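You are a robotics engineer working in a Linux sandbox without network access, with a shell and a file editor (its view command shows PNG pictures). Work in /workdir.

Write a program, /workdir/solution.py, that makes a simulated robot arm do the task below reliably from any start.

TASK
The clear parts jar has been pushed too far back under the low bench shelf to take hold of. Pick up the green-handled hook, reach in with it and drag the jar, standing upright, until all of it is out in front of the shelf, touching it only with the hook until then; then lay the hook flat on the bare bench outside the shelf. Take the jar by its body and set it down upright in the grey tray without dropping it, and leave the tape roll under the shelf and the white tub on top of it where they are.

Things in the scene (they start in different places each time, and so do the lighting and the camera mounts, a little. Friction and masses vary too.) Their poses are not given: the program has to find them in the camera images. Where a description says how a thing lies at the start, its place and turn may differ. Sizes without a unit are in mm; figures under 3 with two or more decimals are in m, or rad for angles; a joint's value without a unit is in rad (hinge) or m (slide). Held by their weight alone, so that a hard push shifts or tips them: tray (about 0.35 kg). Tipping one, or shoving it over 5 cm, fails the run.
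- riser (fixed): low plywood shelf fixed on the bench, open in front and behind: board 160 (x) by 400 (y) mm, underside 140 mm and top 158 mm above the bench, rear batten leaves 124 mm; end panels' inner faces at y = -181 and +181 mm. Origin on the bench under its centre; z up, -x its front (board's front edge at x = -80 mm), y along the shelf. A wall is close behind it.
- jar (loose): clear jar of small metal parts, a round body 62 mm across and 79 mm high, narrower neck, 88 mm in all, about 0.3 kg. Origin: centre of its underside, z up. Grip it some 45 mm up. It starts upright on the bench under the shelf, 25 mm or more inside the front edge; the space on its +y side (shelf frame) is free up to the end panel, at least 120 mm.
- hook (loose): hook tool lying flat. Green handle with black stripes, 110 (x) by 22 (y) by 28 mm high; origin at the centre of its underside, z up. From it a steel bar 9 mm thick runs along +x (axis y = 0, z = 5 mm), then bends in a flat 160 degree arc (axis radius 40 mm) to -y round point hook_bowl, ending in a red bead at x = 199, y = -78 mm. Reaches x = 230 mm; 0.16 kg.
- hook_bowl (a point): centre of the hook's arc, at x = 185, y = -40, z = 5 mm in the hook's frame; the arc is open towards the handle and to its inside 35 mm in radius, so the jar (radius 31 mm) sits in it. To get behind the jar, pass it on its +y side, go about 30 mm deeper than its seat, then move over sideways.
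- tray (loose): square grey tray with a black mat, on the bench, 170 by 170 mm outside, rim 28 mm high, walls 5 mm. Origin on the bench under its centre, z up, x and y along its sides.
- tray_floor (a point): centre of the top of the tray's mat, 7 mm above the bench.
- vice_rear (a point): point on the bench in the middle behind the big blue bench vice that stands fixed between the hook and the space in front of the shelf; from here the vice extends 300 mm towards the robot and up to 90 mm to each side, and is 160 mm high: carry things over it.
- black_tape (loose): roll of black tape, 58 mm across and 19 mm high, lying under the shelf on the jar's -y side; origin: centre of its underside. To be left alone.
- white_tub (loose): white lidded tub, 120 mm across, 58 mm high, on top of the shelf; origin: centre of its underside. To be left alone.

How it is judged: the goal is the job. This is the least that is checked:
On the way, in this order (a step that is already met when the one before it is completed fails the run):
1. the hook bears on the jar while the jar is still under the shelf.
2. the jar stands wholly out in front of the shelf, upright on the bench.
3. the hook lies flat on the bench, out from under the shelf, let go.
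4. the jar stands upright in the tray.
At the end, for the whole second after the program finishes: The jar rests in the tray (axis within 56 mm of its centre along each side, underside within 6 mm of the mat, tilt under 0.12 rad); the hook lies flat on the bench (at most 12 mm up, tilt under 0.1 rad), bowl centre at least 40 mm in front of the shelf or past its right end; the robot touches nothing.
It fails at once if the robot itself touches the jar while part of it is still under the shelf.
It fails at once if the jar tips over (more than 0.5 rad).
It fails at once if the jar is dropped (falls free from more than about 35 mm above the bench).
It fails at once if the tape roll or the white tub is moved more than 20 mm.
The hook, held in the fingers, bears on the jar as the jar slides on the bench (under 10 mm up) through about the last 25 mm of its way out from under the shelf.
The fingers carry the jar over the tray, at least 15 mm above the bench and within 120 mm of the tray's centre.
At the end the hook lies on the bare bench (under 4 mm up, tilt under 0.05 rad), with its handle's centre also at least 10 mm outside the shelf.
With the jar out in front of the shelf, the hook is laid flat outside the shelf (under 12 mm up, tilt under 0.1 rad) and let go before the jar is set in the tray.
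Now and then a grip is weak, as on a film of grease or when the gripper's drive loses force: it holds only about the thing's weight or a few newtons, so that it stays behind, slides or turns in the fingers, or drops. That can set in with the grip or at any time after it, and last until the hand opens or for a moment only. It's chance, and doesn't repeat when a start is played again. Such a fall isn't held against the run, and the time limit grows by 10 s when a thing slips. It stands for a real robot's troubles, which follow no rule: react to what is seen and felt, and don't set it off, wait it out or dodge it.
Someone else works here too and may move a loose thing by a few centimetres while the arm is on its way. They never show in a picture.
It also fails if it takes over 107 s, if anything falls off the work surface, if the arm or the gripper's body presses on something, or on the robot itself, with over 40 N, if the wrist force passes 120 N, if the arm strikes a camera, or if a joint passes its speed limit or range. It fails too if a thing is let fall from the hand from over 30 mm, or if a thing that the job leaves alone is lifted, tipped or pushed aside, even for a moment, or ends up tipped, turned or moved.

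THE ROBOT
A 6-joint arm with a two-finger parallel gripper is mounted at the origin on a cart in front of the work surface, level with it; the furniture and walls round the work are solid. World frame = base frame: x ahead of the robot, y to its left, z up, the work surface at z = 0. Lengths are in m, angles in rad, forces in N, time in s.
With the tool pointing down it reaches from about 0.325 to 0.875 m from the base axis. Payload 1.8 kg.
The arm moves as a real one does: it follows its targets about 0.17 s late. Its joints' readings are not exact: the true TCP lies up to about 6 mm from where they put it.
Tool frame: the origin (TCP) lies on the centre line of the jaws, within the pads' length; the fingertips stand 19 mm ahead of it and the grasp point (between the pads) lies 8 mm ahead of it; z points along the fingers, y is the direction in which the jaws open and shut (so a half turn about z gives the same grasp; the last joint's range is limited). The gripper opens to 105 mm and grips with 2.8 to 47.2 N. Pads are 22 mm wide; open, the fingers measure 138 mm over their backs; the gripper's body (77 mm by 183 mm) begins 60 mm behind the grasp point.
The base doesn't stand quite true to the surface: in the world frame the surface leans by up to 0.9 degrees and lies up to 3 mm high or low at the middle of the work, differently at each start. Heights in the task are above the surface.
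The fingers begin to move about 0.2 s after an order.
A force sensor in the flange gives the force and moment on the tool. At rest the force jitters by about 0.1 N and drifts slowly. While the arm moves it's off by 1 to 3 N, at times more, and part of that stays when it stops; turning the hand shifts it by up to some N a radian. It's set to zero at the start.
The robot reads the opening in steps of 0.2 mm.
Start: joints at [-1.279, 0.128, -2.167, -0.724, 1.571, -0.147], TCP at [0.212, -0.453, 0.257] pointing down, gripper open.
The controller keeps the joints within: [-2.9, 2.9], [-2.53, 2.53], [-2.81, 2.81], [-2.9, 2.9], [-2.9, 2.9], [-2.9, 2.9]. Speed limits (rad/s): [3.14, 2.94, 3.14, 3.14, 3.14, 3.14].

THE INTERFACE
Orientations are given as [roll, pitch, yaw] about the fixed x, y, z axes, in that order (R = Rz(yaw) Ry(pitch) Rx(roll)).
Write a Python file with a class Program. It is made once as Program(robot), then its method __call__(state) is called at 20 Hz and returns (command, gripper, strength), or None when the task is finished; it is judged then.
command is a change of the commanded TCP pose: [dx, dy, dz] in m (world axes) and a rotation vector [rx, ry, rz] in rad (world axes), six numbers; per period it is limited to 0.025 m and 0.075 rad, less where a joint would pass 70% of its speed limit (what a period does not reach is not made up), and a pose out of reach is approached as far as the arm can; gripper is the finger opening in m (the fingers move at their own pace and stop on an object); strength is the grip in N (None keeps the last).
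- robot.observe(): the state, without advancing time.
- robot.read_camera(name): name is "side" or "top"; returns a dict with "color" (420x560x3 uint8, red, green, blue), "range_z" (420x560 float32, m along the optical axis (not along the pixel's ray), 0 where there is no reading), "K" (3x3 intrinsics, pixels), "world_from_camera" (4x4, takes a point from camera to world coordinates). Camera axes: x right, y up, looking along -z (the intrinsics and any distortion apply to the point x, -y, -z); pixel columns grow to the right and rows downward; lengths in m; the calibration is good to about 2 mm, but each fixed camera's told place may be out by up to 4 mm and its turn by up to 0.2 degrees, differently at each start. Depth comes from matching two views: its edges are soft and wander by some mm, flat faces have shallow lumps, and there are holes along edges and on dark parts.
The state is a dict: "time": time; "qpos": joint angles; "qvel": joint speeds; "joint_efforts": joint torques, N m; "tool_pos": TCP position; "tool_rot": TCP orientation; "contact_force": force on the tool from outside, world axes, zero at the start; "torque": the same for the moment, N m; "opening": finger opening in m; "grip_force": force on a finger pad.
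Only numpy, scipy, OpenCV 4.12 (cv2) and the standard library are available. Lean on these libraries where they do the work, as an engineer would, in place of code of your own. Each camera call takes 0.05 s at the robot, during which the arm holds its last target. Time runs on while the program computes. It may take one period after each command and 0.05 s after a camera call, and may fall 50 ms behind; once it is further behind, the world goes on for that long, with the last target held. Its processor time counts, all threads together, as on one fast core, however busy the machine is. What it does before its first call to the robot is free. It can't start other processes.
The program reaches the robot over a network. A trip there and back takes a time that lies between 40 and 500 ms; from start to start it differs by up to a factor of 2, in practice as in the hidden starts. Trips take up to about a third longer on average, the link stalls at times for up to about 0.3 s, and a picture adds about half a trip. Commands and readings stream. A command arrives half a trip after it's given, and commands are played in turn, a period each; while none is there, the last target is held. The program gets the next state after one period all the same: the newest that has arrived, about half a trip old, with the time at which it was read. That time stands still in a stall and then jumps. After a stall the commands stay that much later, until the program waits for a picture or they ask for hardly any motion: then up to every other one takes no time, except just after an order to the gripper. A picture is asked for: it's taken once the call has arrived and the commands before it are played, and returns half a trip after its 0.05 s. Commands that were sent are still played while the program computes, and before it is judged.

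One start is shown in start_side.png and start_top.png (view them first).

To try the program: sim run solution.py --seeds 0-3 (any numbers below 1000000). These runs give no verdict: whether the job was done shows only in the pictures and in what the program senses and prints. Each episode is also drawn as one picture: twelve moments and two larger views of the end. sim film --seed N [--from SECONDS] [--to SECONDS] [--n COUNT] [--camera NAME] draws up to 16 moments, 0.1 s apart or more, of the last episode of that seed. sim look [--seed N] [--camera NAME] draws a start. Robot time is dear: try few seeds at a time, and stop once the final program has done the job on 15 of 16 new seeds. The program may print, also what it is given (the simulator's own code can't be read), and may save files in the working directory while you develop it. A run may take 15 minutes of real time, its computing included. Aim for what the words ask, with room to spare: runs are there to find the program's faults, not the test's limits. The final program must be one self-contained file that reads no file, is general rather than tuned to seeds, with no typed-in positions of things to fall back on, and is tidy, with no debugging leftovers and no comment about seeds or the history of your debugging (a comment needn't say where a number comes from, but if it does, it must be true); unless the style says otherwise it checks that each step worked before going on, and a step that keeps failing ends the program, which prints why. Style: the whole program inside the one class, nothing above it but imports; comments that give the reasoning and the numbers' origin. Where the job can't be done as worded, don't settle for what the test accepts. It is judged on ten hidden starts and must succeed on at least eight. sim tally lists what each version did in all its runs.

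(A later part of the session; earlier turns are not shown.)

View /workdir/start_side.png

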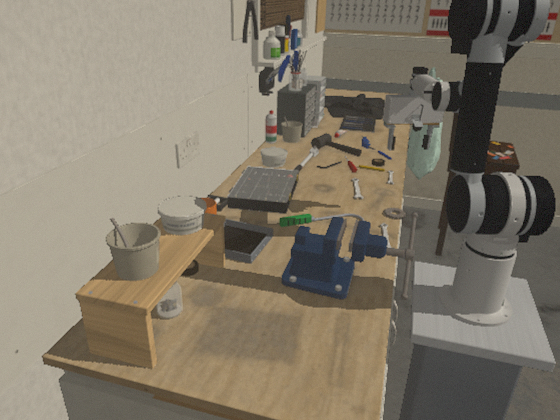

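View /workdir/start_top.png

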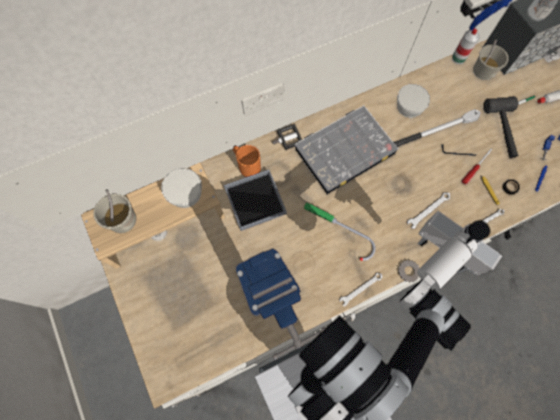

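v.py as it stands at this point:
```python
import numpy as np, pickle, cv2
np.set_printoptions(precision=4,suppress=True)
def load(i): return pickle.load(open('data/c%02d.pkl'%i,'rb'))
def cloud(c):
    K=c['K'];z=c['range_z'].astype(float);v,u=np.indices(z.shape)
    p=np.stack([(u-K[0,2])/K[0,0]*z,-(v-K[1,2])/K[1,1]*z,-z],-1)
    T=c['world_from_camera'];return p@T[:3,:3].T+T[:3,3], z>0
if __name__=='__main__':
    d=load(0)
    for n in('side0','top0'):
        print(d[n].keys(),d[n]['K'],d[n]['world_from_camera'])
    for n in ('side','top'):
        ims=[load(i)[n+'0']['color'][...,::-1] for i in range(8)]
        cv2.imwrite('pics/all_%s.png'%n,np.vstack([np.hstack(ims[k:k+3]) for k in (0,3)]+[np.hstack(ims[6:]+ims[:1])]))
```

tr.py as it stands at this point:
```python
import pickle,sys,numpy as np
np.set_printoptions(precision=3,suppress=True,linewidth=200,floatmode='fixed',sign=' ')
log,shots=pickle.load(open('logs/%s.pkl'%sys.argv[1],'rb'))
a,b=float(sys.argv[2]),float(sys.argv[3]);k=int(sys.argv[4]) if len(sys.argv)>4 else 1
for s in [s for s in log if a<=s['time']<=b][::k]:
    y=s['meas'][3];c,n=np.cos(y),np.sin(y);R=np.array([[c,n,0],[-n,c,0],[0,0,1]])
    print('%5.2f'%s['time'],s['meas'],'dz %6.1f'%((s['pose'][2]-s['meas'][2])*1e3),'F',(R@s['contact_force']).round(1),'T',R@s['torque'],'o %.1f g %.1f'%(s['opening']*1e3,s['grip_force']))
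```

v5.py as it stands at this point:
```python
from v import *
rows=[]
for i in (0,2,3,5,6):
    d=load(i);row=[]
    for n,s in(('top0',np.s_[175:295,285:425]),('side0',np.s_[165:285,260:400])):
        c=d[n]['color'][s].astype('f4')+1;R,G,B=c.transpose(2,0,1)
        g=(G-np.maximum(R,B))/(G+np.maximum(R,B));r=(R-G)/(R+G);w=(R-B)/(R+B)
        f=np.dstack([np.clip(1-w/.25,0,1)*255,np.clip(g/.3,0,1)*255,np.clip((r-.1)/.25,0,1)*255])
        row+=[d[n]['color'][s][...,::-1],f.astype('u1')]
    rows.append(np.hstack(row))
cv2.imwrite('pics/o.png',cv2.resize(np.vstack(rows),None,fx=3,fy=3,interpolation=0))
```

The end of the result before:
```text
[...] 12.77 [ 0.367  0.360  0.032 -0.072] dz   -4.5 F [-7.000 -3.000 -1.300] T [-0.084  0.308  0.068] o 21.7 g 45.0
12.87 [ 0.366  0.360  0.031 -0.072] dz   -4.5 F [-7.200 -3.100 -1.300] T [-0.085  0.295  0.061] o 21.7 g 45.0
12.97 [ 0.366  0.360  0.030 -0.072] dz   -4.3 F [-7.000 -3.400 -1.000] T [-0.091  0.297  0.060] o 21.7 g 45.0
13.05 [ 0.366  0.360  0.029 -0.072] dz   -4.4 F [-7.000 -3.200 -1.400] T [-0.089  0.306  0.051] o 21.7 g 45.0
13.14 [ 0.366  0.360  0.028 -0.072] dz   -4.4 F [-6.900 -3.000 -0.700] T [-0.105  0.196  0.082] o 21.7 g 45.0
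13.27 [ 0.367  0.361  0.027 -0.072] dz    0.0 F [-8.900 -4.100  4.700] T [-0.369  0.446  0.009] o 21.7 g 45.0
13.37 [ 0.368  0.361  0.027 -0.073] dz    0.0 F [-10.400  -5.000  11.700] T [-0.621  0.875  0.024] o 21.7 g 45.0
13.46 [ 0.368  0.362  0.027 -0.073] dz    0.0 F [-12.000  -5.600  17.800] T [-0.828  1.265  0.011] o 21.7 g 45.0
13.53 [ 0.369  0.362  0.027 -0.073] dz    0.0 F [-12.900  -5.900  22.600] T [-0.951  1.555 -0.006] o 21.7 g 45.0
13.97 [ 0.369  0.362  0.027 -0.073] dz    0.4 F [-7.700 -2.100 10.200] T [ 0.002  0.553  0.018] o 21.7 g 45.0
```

```bash
cd /workdir; cat > sh.py <<'E'
import pickle,sys,numpy as np,cv2
log,shots=pickle.load(open('logs/%s.pkl'%sys.argv[1],'rb'))
sel=[int(a) for a in sys.argv[2:]] or range(len(shots))
ims=[]
for i in sel:
    t,n,c=shots[i];im=c['color'][...,::-1].copy();cv2.putText(im,'%d %s %.1f'%(i,n,t),(5,20),0,.6,(0,255,255),2);ims.append(im)
while len(ims)%3: ims.append(im*0)
cv2.imwrite('pics/o.png',np.vstack([np.hstack(ims[k:k+3]) for k in range(0,len(ims),3)]))
E
python3 sh.py 218806657 2 3 4 5 6 7 8 9 10 11 12; python3 tr.py 218806657 33.5 44 3; python3 - <<'E'
from v import *
log,shots=pickle.load(open('logs/218806657.pkl','rb'))
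t,n,c=shots[6];st=min(log,key=lambda s:abs(s['time']-t));P,ok=cloud(c);Q=P[ok];p=st['tool_pos'];q1=st['qpos'][0]
print(p,q1)
d=Q[:,:2]-p[:2];u=d@[np.cos(q1),np.sin(q1)];w=d@[-np.sin(q1),np.cos(q1)];z=Q[:,2]-p[2]
im=np.zeros((500,1400,3),'u1')
m=(abs(u+.15)<.3)&(abs(w)<.15)&(z>-.03)&(z<.45)
im[(470-z[m]*1000).astype(int).clip(0,499),(500+u[m]*1000).astype(int)]=c['color'][ok][m][:,::-1]//2+120
t,n,c=shots[1];P,ok=cloud(c);Q=P[ok];m=(abs(Q[:,1])<.1)&(Q[:,0]>0)&(Q[:,0]<.6)&(Q[:,2]>-.02)&(Q[:,2]<.4)
im[(470-Q[m,2]*1000).astype(int).clip(0,499),(750+Q[m,0]*1000).astype(int)]=c['color'][ok][m][:,::-1]//2+120
for z in range(0,450,50): cv2.line(im,(0,470-z),(1400,470-z),(90,0,0));cv2.putText(im,str(z),(0,470-z),0,.4,(255,255,255))
for x in range(50,1400,50): cv2.line(im,(x,0),(x,500),(90,0,0));cv2.putText(im,str(x-500 if x<750 else x-750),(x,10),0,.4,(255,255,255))
cv2.imwrite('pics/o2.png',im)
E
```

View /workdir/pics/o.png

View /workdir/pics/o2.png

```text
33.50 [ 0.546  0.214  0.116 -0.072] dz  -38.5 F [-7.200 -2.400  0.600] T [-0.081  0.242  0.057] o 104.9 g 0.0
33.64 [ 0.548  0.214  0.104 -0.074] dz  -40.5 F [-6.500 -2.900  0.300] T [-0.099  0.243  0.067] o 104.9 g 0.0
33.80 [ 0.549  0.214  0.089 -0.074] dz  -34.6 F [-6.200 -3.400  0.800] T [-0.101  0.240  0.060] o 104.9 g 0.0
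33.94 [ 0.549  0.214  0.075 -0.075] dz  -22.0 F [-6.600 -3.000  0.600] T [-0.099  0.230  0.065] o 104.9 g 0.0
34.09 [ 0.547  0.214  0.061 -0.075] dz   -7.6 F [-6.900 -3.000  0.400] T [-0.112  0.223  0.062] o 104.9 g 0.0
34.22 [ 0.547  0.213  0.055 -0.075] dz   -1.7 F [-7.400 -3.500 -0.300] T [-0.142  0.231  0.051] o 104.9 g 0.0
34.38 [ 0.547  0.215  0.054 -0.073] dz   -1.4 F [-6.800 -3.100  0.100] T [-0.115  0.221  0.060] o 104.9 g 0.0
34.39 [ 0.547  0.215  0.054 -0.073] dz   -1.4 F [-7.200 -3.200  0.200] T [-0.097  0.252  0.070] o 104.9 g 0.0
34.68 [ 0.546  0.215  0.055 -0.072] dz   -1.5 F [-6.800 -3.600  0.300] T [-0.106  0.237  0.055] o 104.9 g 0.0
34.83 [ 0.546  0.215  0.054 -0.072] dz   -1.5 F [-7.100 -3.200  0.200] T [-0.097  0.229  0.056] o 85.8 g 0.0
35.00 [ 0.546  0.215  0.054 -0.072] dz   -1.5 F [-7.400 -3.400  0.300] T [-0.191  0.298  0.052] o 61.1 g 45.0
35.13 [ 0.546  0.215  0.054 -0.072] dz   -1.4 F [-6.000 -2.800  2.400] T [-0.089  0.090  0.055] o 61.1 g 45.0
35.30 [ 0.546  0.215  0.054 -0.072] dz    5.0 F [-6.500 -2.700  2.000] T [-0.092  0.103  0.073] o 61.1 g 45.0
35.40 [ 0.546  0.215  0.054 -0.072] dz   36.5 F [-8.800 -3.900  7.800] T [-0.287  0.592  0.061] o 61.1 g 45.0
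35.58 [ 0.546  0.215  0.054 -0.072] dz   81.1 F [-9.100 -3.700  8.700] T [-0.312  0.608  0.051] o 61.1 g 45.0
35.72 [ 0.543  0.214  0.057 -0.072] dz  123.5 F [-8.100 -2.900 -5.700] T [-0.119  0.279  0.058] o 61.1 g 45.0
35.89 [ 0.542  0.214  0.095 -0.072] dz  125.9 F [-6.800 -3.000 -3.000] T [-0.066  0.183  0.062] o 61.1 g 45.0
36.05 [ 0.540  0.214  0.141 -0.072] dz   96.4 F [-7.000 -2.700 -2.700] T [-0.096  0.233  0.062] o 61.1 g 45.0
36.17 [ 0.541  0.215  0.177 -0.072] dz   60.9 F [-7.900 -3.300 -2.700] T [-0.065  0.192  0.056] o 61.1 g 30.2
36.33 [ 0.540  0.211  0.211 -0.064] dz   27.1 F [-7.200 -2.100 -2.600] T [ 0.085  0.258  0.057] o 61.1 g 45.0
36.50 [ 0.545  0.178  0.233 -0.061] dz    4.6 F [-6.300 -2.400 -1.800] T [-0.012  0.161  0.057] o 61.1 g 45.0
36.64 [ 0.545  0.137  0.234 -0.062] dz    3.7 F [-6.800 -3.400 -4.000] T [-0.075  0.239  0.074] o 61.1 g 45.0
36.75 [ 0.544  0.105  0.233 -0.062] dz    4.8 F [-8.000 -2.600 -3.500] T [-0.092  0.230  0.070] o 61.1 g 45.0
36.95 [ 0.544  0.045  0.232 -0.063] dz    5.5 F [-6.600 -2.000 -2.800] T [-0.087  0.201  0.059] o 61.1 g 45.0
37.09 [ 0.545  0.003  0.233 -0.063] dz    5.3 F [-6.500 -3.400 -3.000] T [-0.084  0.184  0.054] o 61.1 g 45.0
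37.24 [ 0.544 -0.041  0.233 -0.064] dz    4.5 F [-9.500 -3.400 -4.100] T [-0.103  0.351  0.056] o 61.1 g 45.0
37.38 [ 0.555 -0.079  0.237 -0.065] dz  -12.4 F [-7.900 -3.700 -2.200] T [-0.140  0.323  0.058] o 61.1 g 45.0
37.52 [ 0.579 -0.110  0.237 -0.066] dz  -49.8 F [-7.900 -4.100 -4.000] T [-0.108  0.272  0.055] o 61.1 g 45.0
37.69 [ 0.613 -0.143  0.233 -0.066] dz  -90.2 F [-6.700 -3.800 -2.300] T [-0.140  0.175  0.081] o 61.1 g 45.0
37.83 [ 0.629 -0.160  0.216 -0.066] dz -101.3 F [-7.200 -3.200 -2.700] T [-0.157  0.185  0.052] o 61.1 g 45.0
38.00 [ 0.640 -0.168  0.178 -0.066] dz  -67.6 F [-5.900 -2.700 -1.900] T [-0.155  0.113  0.052] o 61.1 g 45.0
38.14 [ 0.641 -0.168  0.139 -0.066] dz  -29.2 F [-8.000 -2.300 -3.500] T [-0.093  0.220  0.026] o 61.1 g 45.0
38.30 [ 0.639 -0.168  0.113 -0.065] dz   -2.6 F [-7.200 -2.100 -4.700] T [-0.056  0.227  0.061] o 61.1 g 45.0
38.44 [ 0.640 -0.171  0.111 -0.068] dz   -1.0 F [-6.800 -3.100 -2.600] T [-0.093  0.213  0.052] o 61.1 g 45.0
38.56 [ 0.640 -0.175  0.111 -0.072] dz   -0.5 F [-7.200 -3.000 -3.200] T [-0.091  0.243  0.051] o 61.1 g 45.0
39.50 [ 0.640 -0.175  0.111 -0.072] dz   -0.7 F [-7.500 -2.400 -2.900] T [-0.094  0.230  0.067] o 61.1 g 45.0
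39.66 [ 0.640 -0.175  0.110 -0.072] dz   -4.8 F [-7.300 -2.400 -3.100] T [-0.062  0.236  0.076] o 61.1 g 45.0
39.80 [ 0.640 -0.175  0.111 -0.072] dz  -15.8 F [-7.000 -2.800 -2.600] T [-0.091  0.134  0.058] o 61.1 g 45.0
39.92 [ 0.636 -0.174  0.107 -0.072] dz  -24.0 F [-6.600 -2.900 -3.100] T [-0.084  0.233  0.061] o 61.1 g 45.0
40.09 [ 0.632 -0.172  0.104 -0.072] dz  -31.1 F [-7.500 -2.900 -3.000] T [-0.094  0.250  0.044] o 61.1 g 45.0
40.23 [ 0.632 -0.172  0.097 -0.072] dz  -26.6 F [-7.400 -3.100 -2.600] T [-0.105  0.227  0.063] o 61.1 g 45.0
40.39 [ 0.630 -0.172  0.080 -0.072] dz  -10.5 F [-8.000 -2.900 -3.400] T [-0.085  0.224  0.053] o 61.1 g 45.0
40.55 [ 0.629 -0.171  0.072 -0.074] dz   -1.6 F [-6.800 -2.900 -3.300] T [-0.085  0.215  0.063] o 61.1 g 45.0
40.66 [ 0.630 -0.171  0.071 -0.074] dz   -0.8 F [-6.600 -3.000 -2.900] T [-0.081  0.211  0.066] o 61.1 g 45.0
40.83 [ 0.630 -0.172  0.071 -0.074] dz   -1.1 F [-7.300 -2.600 -3.300] T [-0.078  0.240  0.048] o 61.1 g 45.0
41.01 [ 0.630 -0.172  0.071 -0.074] dz   -2.3 F [-7.500 -2.600 -2.900] T [-0.075  0.211  0.076] o 61.1 g 45.0
41.11 [ 0.630 -0.172  0.071 -0.074] dz   -3.8 F [-7.100 -2.700 -2.900] T [-0.086  0.236  0.051] o 61.1 g 45.0
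41.31 [ 0.630 -0.172  0.071 -0.074] dz   -5.2 F [-7.100 -2.600 -3.100] T [-0.098  0.243  0.074] o 61.1 g 45.0
41.46 [ 0.630 -0.172  0.069 -0.074] dz   -4.8 F [-7.000 -3.000 -3.600] T [-0.082  0.238  0.059] o 61.1 g 45.0
41.60 [ 0.630 -0.171  0.067 -0.073] dz   -4.5 F [-7.000 -2.700 -3.200] T [-0.089  0.224  0.064] o 61.1 g 45.0
41.74 [ 0.630 -0.170  0.067 -0.072] dz    0.1 F [-8.200 -3.200  3.800] T [-0.158  0.649  0.077] o 61.1 g 45.0
41.90 [ 0.631 -0.171  0.066 -0.072] dz    0.4 F [-9.400 -2.600 11.800] T [ 0.177  1.132  0.020] o 61.1 g 45.0
42.06 [ 0.631 -0.171  0.066 -0.072] dz    0.5 F [-10.100  -2.400  14.700] T [ 0.241  1.324  0.039] o 61.1 g 45.0
42.18 [ 0.631 -0.171  0.066 -0.072] dz    0.5 F [-10.300  -2.400  14.600] T [ 0.243  1.332  0.035] o 61.1 g 45.0
42.35 [ 0.631 -0.171  0.066 -0.072] dz    0.5 F [-10.200  -2.300  14.500] T [ 0.240  1.317  0.028] o 61.1 g 45.0
42.50 [ 0.631 -0.170  0.066 -0.072] dz    1.2 F [-7.700 -3.100 -1.600] T [-0.075  0.280  0.052] o 65.1 g 0.0
42.65 [ 0.630 -0.170  0.065 -0.072] dz    1.9 F [-7.000 -3.500  0.300] T [-0.093  0.234  0.071] o 91.1 g 0.0
42.80 [ 0.630 -0.170  0.065 -0.072] dz    8.5 F [-6.900 -2.900  0.100] T [-0.091  0.241  0.060] o 104.3 g 0.0
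42.96 [ 0.630 -0.170  0.067 -0.072] dz   38.0 F [-7.000 -3.000 -0.000] T [-0.096  0.242  0.047] o 104.9 g 0.0
43.10 [ 0.630 -0.170  0.068 -0.072] dz   81.1 F [-7.000 -3.600 -0.300] T [-0.111  0.243  0.053] o 104.9 g 0.0
43.22 [ 0.629 -0.170  0.076 -0.072] dz  111.3 F [-7.100 -3.000 -0.500] T [-0.090  0.244  0.069] o 104.9 g 0.0
43.41 [ 0.627 -0.169  0.116 -0.072] dz   83.3 F [-7.900 -2.900 -1.200] T [-0.104  0.261  0.060] o 104.9 g 0.0
43.56 [ 0.629 -0.169  0.161 -0.072] dz   38.9 F [-6.300 -2.200 -0.000] T [-0.094  0.228  0.073] o 104.9 g 0.0
43.67 [ 0.629 -0.169  0.187 -0.072] dz   13.4 F [-6.400 -3.300  1.300] T [-0.098  0.233  0.064] o 104.9 g 0.0
43.85 [ 0.629 -0.169  0.199 -0.072] dz    0.6 F [-7.200 -3.000  0.100] T [-0.109  0.257  0.053] o 104.9 g 0.0
43.98 [ 0.630 -0.169  0.201 -0.070] dz   -0.7 F [-6.900 -3.300 -0.300] T [-0.101  0.243  0.068] o 104.9 g 0.0
[0.3433 0.2686 0.0339] 0.4928861125888455
```

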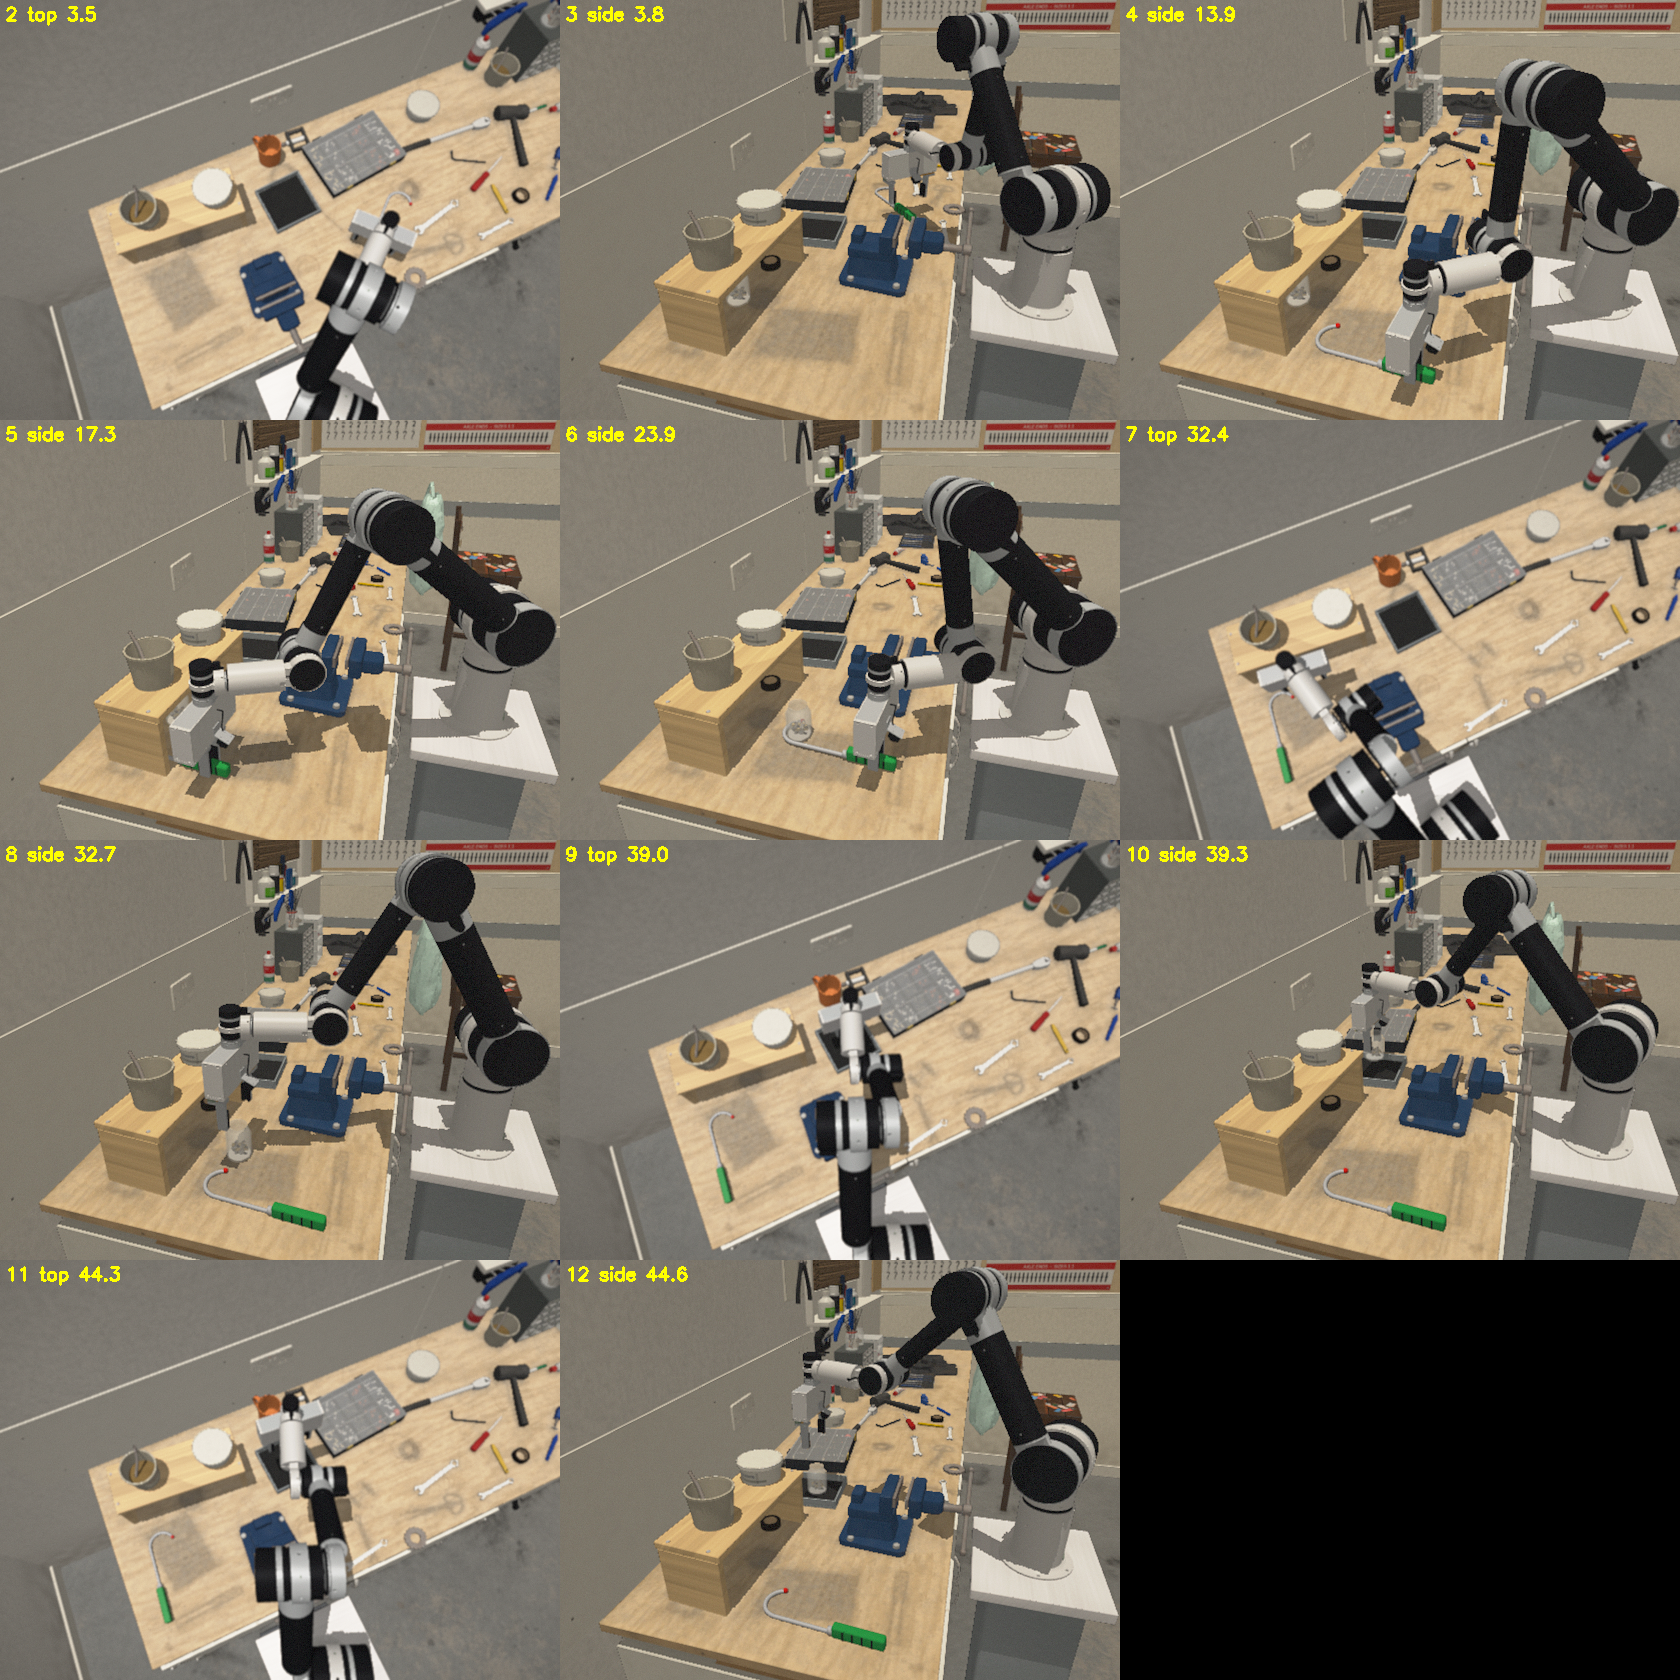

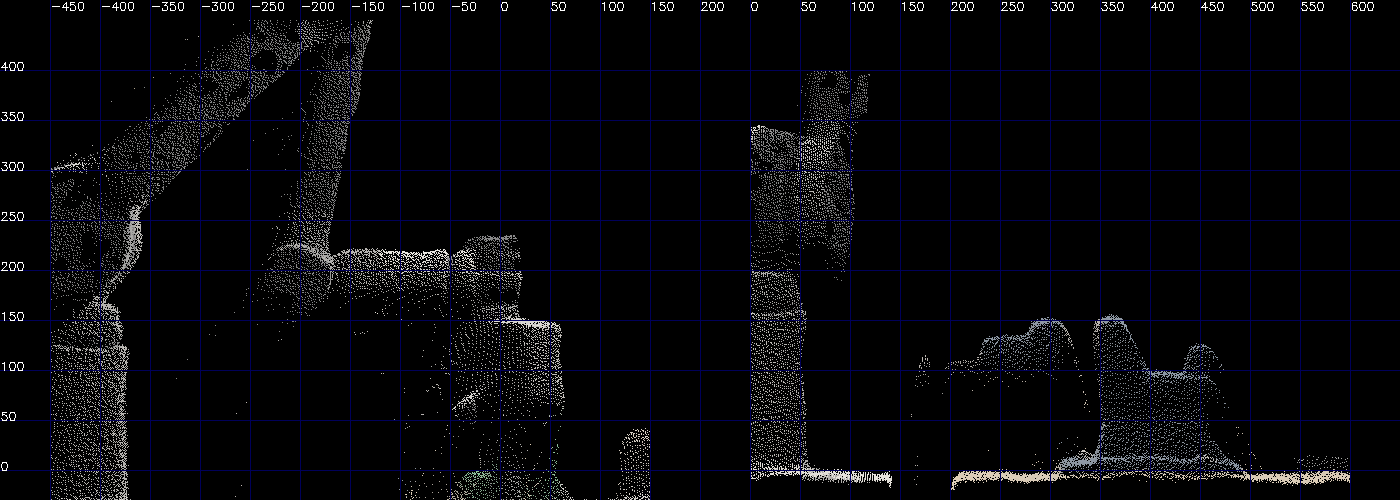

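```bash
cd /workdir; python3 - <<'E'
from v import *
from scipy.spatial.transform import Rotation as Ro
S=2000
im=np.zeros((1300,1800,3),'u1')
def put(ox,oy,a,b,col,lim):
    m=(a>lim[0])&(a<lim[1])&(b>lim[2])&(b<lim[3])
    im[(oy-b[m]*S).astype(int),(ox+a[m]*S).astype(int)]=col
    for k in np.arange(np.ceil(lim[0]*20),lim[1]*20): x=int(ox+k*.05*S);cv2.line(im,(x,int(oy-lim[2]*S)),(x,int(oy-lim[3]*S)),(90,0,0));cv2.putText(im,'%d'%(k*50),(x,int(oy-lim[2]*S)),0,.4,(255,255,255))
    for k in np.arange(np.ceil(lim[2]*20),lim[3]*20): y=int(oy-k*.05*S);cv2.line(im,(int(ox+lim[0]*S),y),(int(ox+lim[1]*S),y),(90,0,0));cv2.putText(im,'%d'%(k*50),(int(ox+lim[0]*S),y),0,.4,(255,255,255))
log,shots=pickle.load(open('logs/218806657.pkl','rb'))
for i,(t,n,c) in enumerate(shots):
    st=min(log,key=lambda s:abs(s['time']-t));P,ok=cloud(c)
    z=c['range_z'];ok&=(cv2.dilate(z,np.ones((3,3)))-cv2.erode(z,np.ones((3,3))))<.03
    Q=P[ok]-st['tool_pos'];q1=st['qpos'][0];col=(0,255,0) if n=='top' else (200,200,255)
    u=Q[:,:2]@[np.cos(q1),np.sin(q1)];w=Q[:,:2]@[-np.sin(q1),np.cos(q1)];z=Q[:,2]
    m=(z>.135)&(z<.3)&(abs(w+.05)<.15)&(P[ok][:,2]>.175)
    put(650,600,u[m],z[m],col,(-.31,.08,0,.29));put(650,850,u[m&(z<.25)],w[m&(z<.25)],col,(-.31,.08,-.2,.1))
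    L=Q@Ro.from_euler('xyz',st['tool_rot']).as_matrix();m=(abs(L[:,1])<.1)&(L[:,2]<-.01)&(L[:,2]>-.15)&(abs(L[:,0])<.13)
    if i not in(5,):put(1300,500,L[m,0],-L[m,2],col,(-.15,.15,-.02,.2));put(1300,900,L[m,0],L[m,1],col,(-.15,.15,-.12,.12))
cv2.imwrite('pics/o2.png',im)
cv2.imwrite('pics/o.png',cv2.resize(np.hstack([shots[k][2]['color'][190:390,250:470,::-1] for k in(4,6)]),None,fx=4,fy=4,interpolation=cv2.INTER_CUBIC))
E
```

View /workdir/pics/o.png

View /workdir/pics/o2.png

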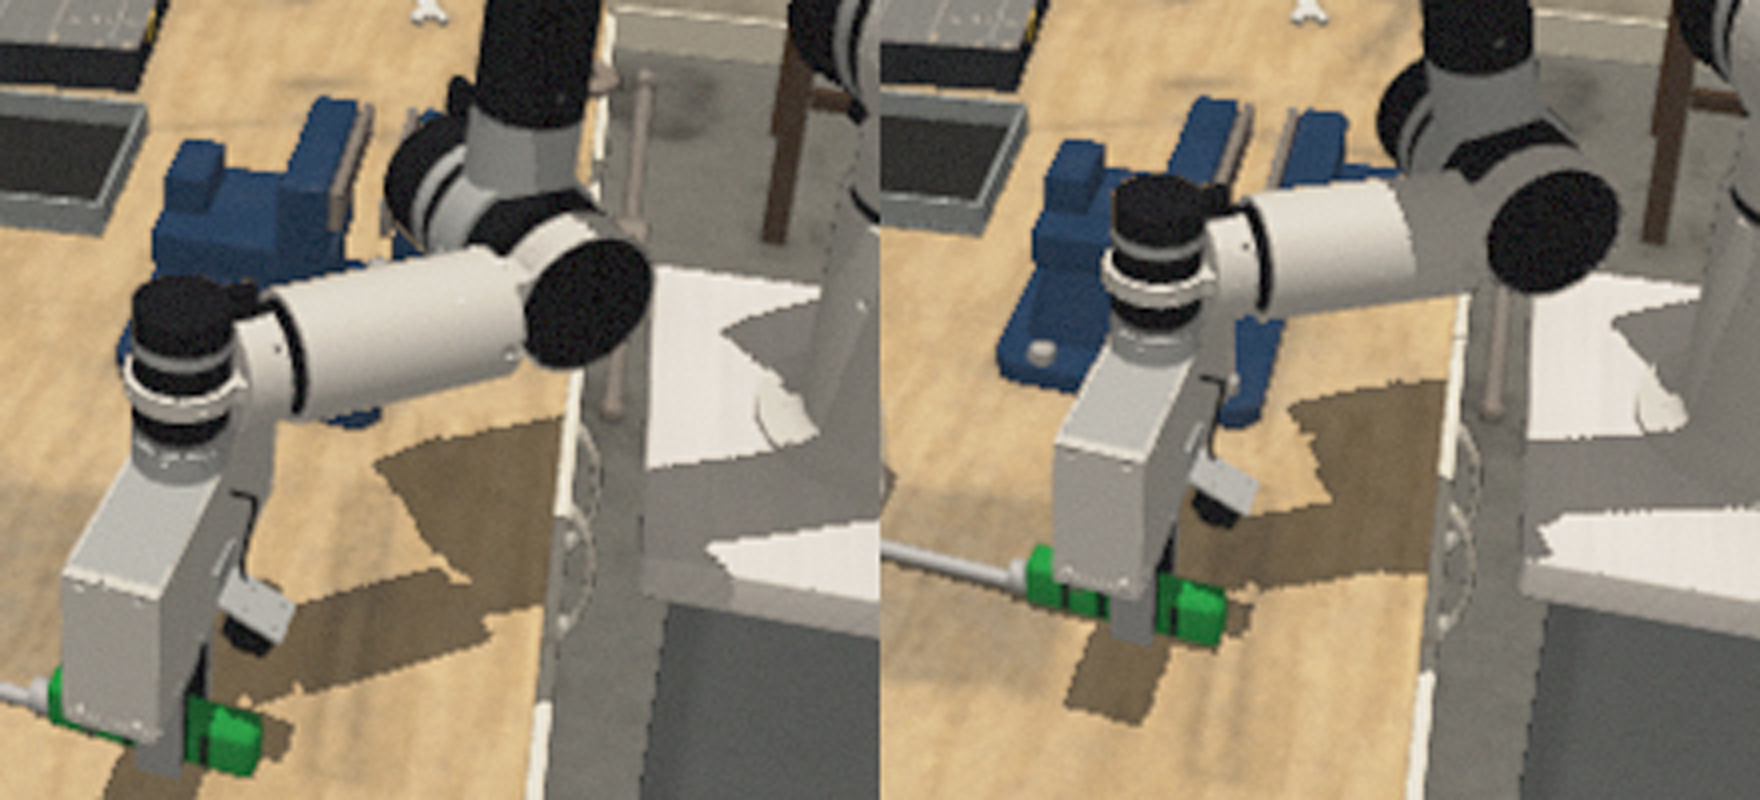

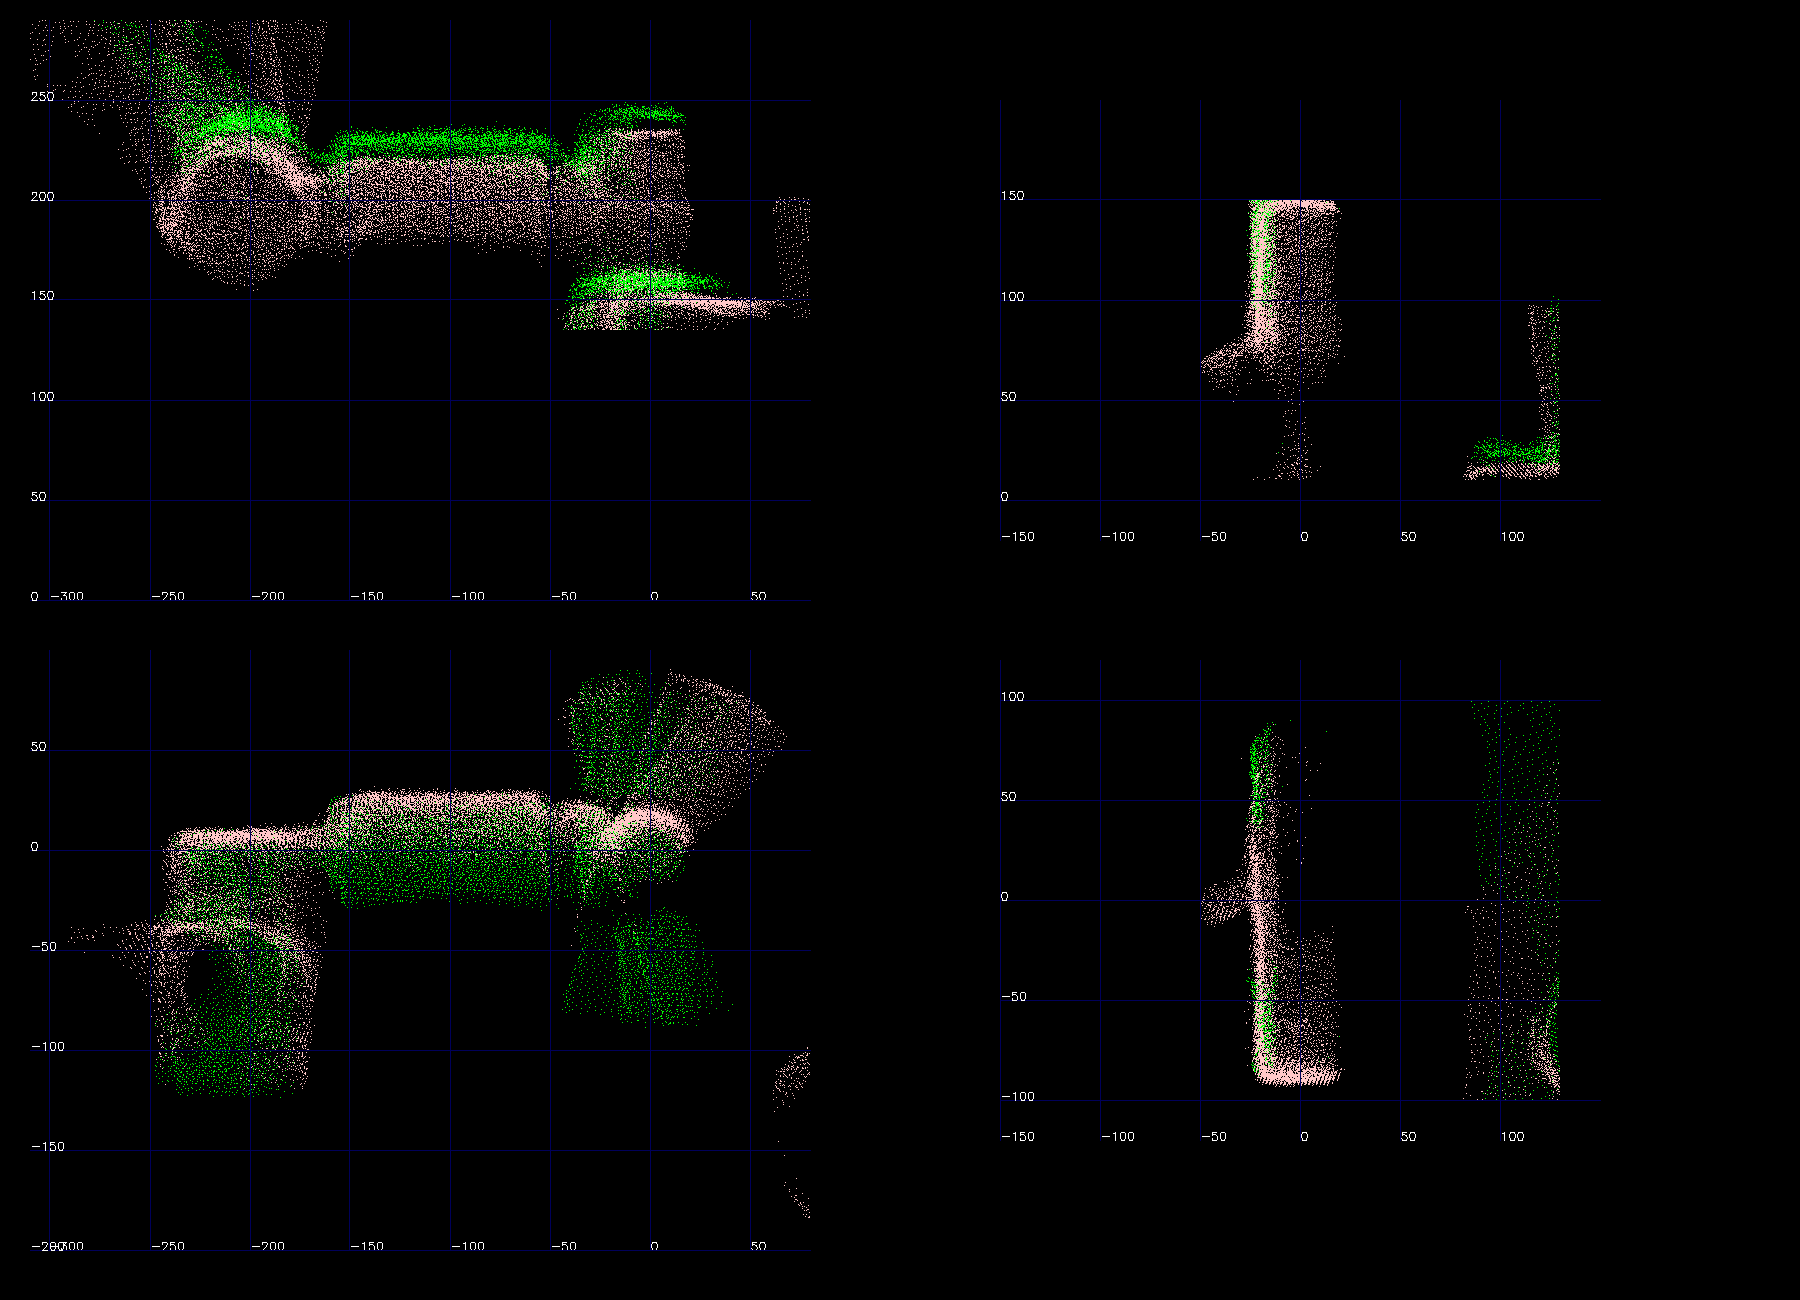

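```bash
cd /workdir; python3 tr.py 218806657 35.9 36.6;  python3 - <<'E'
import pickle
log,shots=pickle.load(open('/workdir/logs/218806657.pkl','rb'))
print([(round(s['time'],2),round(s['grip_force'],1)) for s in log if s['cmd']==0 and 0<s['grip_force']<44])
E
python3 tr.py 218806657 14 24 4
```

```text
35.94 [ 0.540  0.214  0.108 -0.072] dz  120.7 F [-7.900 -2.800 -3.400] T [-0.113  0.273  0.072] o 61.1 g 45.0
35.99 [ 0.540  0.214  0.123 -0.072] dz  111.5 F [-7.500 -3.600 -3.600] T [-0.105  0.247  0.057] o 61.1 g 45.0
36.05 [ 0.540  0.214  0.141 -0.072] dz   96.4 F [-7.000 -2.700 -2.700] T [-0.096  0.233  0.062] o 61.1 g 45.0
36.10 [ 0.541  0.215  0.156 -0.072] dz   82.1 F [-7.200 -3.400 -2.800] T [-0.096  0.215  0.056] o 61.1 g 45.0
36.13 [ 0.541  0.215  0.166 -0.072] dz   72.4 F [-8.100 -3.300 -2.500] T [-0.084  0.188  0.060] o 61.1 g 34.0
36.17 [ 0.541  0.215  0.177 -0.072] dz   60.9 F [-7.900 -3.300 -2.700] T [-0.065  0.192  0.056] o 61.1 g 30.2
36.22 [ 0.541  0.215  0.188 -0.072] dz   50.4 F [-7.800 -3.800 -2.700] T [-0.081  0.191  0.036] o 61.1 g 29.6
36.27 [ 0.540  0.215  0.199 -0.068] dz   38.9 F [-8.300 -1.900 -3.300] T [ 0.043  0.242  0.056] o 61.1 g 45.0
36.33 [ 0.540  0.211  0.211 -0.064] dz   27.1 F [-7.200 -2.100 -2.600] T [ 0.085  0.258  0.057] o 61.1 g 45.0
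36.38 [ 0.540  0.205  0.219 -0.062] dz   19.1 F [-8.500 -2.000 -2.700] T [ 0.024  0.352  0.065] o 61.1 g 45.0
36.45 [ 0.543  0.190  0.229 -0.060] dz    8.8 F [-7.100 -2.300 -2.300] T [ 0.053  0.180  0.065] o 61.1 g 45.0
36.50 [ 0.545  0.178  0.233 -0.061] dz    4.6 F [-6.300 -2.400 -1.800] T [-0.012  0.161  0.057] o 61.1 g 45.0
36.55 [ 0.545  0.164  0.235 -0.061] dz    3.2 F [-6.200 -2.700 -2.600] T [-0.051  0.215  0.052] o 61.1 g 45.0
36.59 [ 0.545  0.152  0.235 -0.061] dz    3.2 F [-7.300 -1.800 -2.900] T [-0.059  0.225  0.071] o 61.1 g 45.0
[(36.13, 34.0), (36.17, 30.2), (36.22, 29.6)]
14.02 [ 0.369  0.362  0.027 -0.073] dz    1.1 F [-7.400 -1.800 10.300] T [ 0.022  0.516  0.035] o 21.7 g 45.0
14.20 [ 0.369  0.362  0.027 -0.073] dz    3.8 F [-6.700 -1.200  9.100] T [ 0.131  0.397  0.031] o 21.7 g 45.0
14.38 [ 0.368  0.362  0.027 -0.073] dz    3.9 F [-6.500 -2.700  2.000] T [-0.020  0.219  0.058] o 21.7 g 45.0
14.62 [ 0.369  0.362  0.032 -0.072] dz   -0.4 F [-7.200 -3.300 -1.600] T [-0.103  0.312  0.053] o 21.7 g 45.0
14.82 [ 0.368  0.362  0.032 -0.069] dz   -0.9 F [-7.300 -2.900 -1.600] T [-0.105  0.298  0.057] o 21.7 g 45.0
15.01 [ 0.376  0.361  0.031 -0.064] dz   -0.2 F [-8.400 -3.300 -1.900] T [-0.084  0.359  0.069] o 21.7 g 45.0
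15.19 [ 0.398  0.360  0.035 -0.069] dz   -3.4 F [-6.700 -2.500 -1.300] T [-0.109  0.313  0.069] o 21.7 g 45.0
15.41 [ 0.420  0.357  0.034 -0.072] dz   -2.7 F [-7.400 -3.500 -1.000] T [-0.106  0.337  0.071] o 21.7 g 45.0
15.62 [ 0.440  0.355  0.032 -0.072] dz   -1.1 F [-6.300 -3.200 -1.100] T [-0.099  0.312  0.050] o 21.7 g 45.0
15.82 [ 0.459  0.354  0.032 -0.073] dz   -0.9 F [-7.500 -3.200 -1.500] T [-0.102  0.325  0.057] o 21.7 g 45.0
15.99 [ 0.476  0.353  0.032 -0.072] dz   -0.9 F [-7.900 -3.100 -1.300] T [-0.089  0.322  0.064] o 21.7 g 45.0
16.21 [ 0.497  0.351  0.032 -0.072] dz   -0.8 F [-7.500 -3.600 -2.000] T [-0.082  0.326  0.064] o 21.7 g 45.0
16.40 [ 0.516  0.350  0.032 -0.072] dz   -0.8 F [-8.200 -3.700 -1.600] T [-0.094  0.327  0.051] o 21.7 g 45.0
16.61 [ 0.537  0.348  0.032 -0.072] dz   -0.8 F [-7.200 -2.900 -2.000] T [-0.092  0.325  0.064] o 21.7 g 45.0
16.82 [ 0.552  0.347  0.032 -0.073] dz   -0.6 F [-6.800 -2.900 -1.700] T [-0.106  0.291  0.066] o 21.7 g 45.0
17.30 [ 0.555  0.347  0.032 -0.072] dz   -1.0 F [-7.500 -3.500 -1.600] T [-0.101  0.323  0.051] o 21.7 g 45.0
17.53 [ 0.555  0.347  0.032 -0.072] dz   -1.0 F [-7.300 -3.200 -2.000] T [-0.096  0.326  0.062] o 21.7 g 45.0
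17.73 [ 0.555  0.347  0.032 -0.072] dz   -1.0 F [-7.700 -3.100 -1.900] T [-0.110  0.324  0.056] o 21.7 g 45.0
17.94 [ 0.555  0.347  0.032 -0.072] dz   -1.0 F [-7.400 -3.400 -1.700] T [-0.093  0.318  0.061] o 21.7 g 45.0
18.11 [ 0.555  0.347  0.032 -0.072] dz   -1.0 F [-7.500 -3.100 -1.800] T [-0.085  0.334  0.071] o 21.7 g 45.0
18.34 [ 0.555  0.338  0.030 -0.072] dz    1.6 F [-7.200 -3.000 -1.200] T [-0.077  0.282  0.059] o 21.7 g 45.0
18.52 [ 0.553  0.325  0.028 -0.073] dz    3.3 F [-7.500 -2.900 -1.800] T [-0.097  0.310  0.057] o 21.7 g 45.0
18.73 [ 0.552  0.311  0.032 -0.072] dz   -0.4 F [-7.300 -2.300 -1.300] T [-0.092  0.321  0.061] o 21.7 g 45.0
18.93 [ 0.551  0.296  0.032 -0.072] dz   -0.7 F [-7.000 -2.500 -2.200] T [-0.074  0.304  0.065] o 21.7 g 45.0
19.14 [ 0.550  0.279  0.032 -0.072] dz   -0.8 F [-7.700 -3.200 -1.700] T [-0.078  0.306  0.072] o 21.7 g 45.0
19.32 [ 0.549  0.265  0.032 -0.073] dz   -0.9 F [-7.300 -3.200 -2.100] T [-0.113  0.330  0.054] o 21.7 g 45.0
19.53 [ 0.549  0.257  0.032 -0.073] dz   -1.0 F [-7.200 -2.900 -1.700] T [-0.107  0.316  0.062] o 21.7 g 45.0
19.74 [ 0.547  0.256  0.032 -0.073] dz   -0.8 F [-7.200 -2.800 -1.400] T [-0.070  0.286  0.047] o 21.7 g 45.0
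19.93 [ 0.541  0.254  0.032 -0.075] dz   -0.8 F [-7.100 -2.700 -1.900] T [-0.071  0.301  0.059] o 21.7 g 45.0
20.13 [ 0.530  0.254  0.032 -0.077] dz   -1.0 F [-6.800 -3.400 -1.600] T [-0.092  0.300  0.066] o 21.7 g 45.0
20.34 [ 0.516  0.258  0.032 -0.073] dz   -0.9 F [-6.800 -3.400 -1.600] T [-0.111  0.318  0.054] o 21.7 g 45.0
20.53 [ 0.505  0.259  0.032 -0.072] dz   -1.0 F [-6.100 -3.200 -1.600] T [-0.104  0.184  0.078] o 21.7 g 45.0
20.72 [ 0.494  0.260  0.032 -0.072] dz   -1.0 F [-6.400 -3.100 -1.800] T [-0.094  0.157  0.096] o 21.7 g 45.0
20.93 [ 0.480  0.261  0.032 -0.072] dz   -0.9 F [-6.600 -3.300 -2.200] T [-0.098  0.168  0.090] o 21.7 g 45.0
21.14 [ 0.468  0.261  0.032 -0.072] dz   -0.9 F [-6.500 -2.500 -1.200] T [-0.087  0.172  0.095] o 21.7 g 45.0
21.32 [ 0.458  0.262  0.032 -0.072] dz   -0.9 F [-6.200 -3.200 -1.800] T [-0.086  0.176  0.110] o 21.7 g 45.0
21.53 [ 0.445  0.263  0.032 -0.072] dz   -0.9 F [-6.900 -2.600 -1.500] T [-0.090  0.173  0.077] o 21.7 g 45.0
21.73 [ 0.433  0.264  0.032 -0.072] dz   -0.9 F [-6.300 -2.600 -1.700] T [-0.073  0.189  0.086] o 21.7 g 45.0
21.94 [ 0.421  0.264  0.032 -0.072] dz   -0.9 F [-6.200 -2.500 -1.200] T [-0.102  0.155  0.079] o 21.7 g 45.0
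22.13 [ 0.410  0.265  0.032 -0.072] dz   -1.0 F [-6.700 -3.100 -1.700] T [-0.094  0.259  0.068] o 21.7 g 45.0
22.15 [ 0.409  0.265  0.032 -0.072] dz   -1.0 F [-6.500 -3.000 -2.200] T [-0.116  0.180  0.100] o 21.7 g 45.0
22.53 [ 0.392  0.266  0.033 -0.072] dz   -2.1 F [-5.800 -2.800 -2.000] T [-0.096  0.115  0.092] o 21.7 g 45.0
22.73 [ 0.384  0.267  0.034 -0.073] dz   -3.0 F [-6.700 -3.300 -1.800] T [-0.092  0.216  0.068] o 21.7 g 45.0
22.93 [ 0.372  0.268  0.034 -0.072] dz   -2.4 F [-6.500 -2.600 -1.000] T [-0.085  0.160  0.096] o 21.7 g 45.0
23.13 [ 0.359  0.268  0.032 -0.072] dz   -1.1 F [-6.200 -2.700 -1.300] T [-0.107  0.154  0.088] o 21.7 g 45.0
23.34 [ 0.347  0.269  0.032 -0.072] dz   -0.8 F [-6.300 -3.000 -1.700] T [-0.108  0.191  0.085] o 21.7 g 45.0
23.54 [ 0.343  0.269  0.032 -0.072] dz   -0.9 F [-6.500 -2.700 -1.400] T [-0.087  0.207  0.082] o 21.7 g 45.0
```

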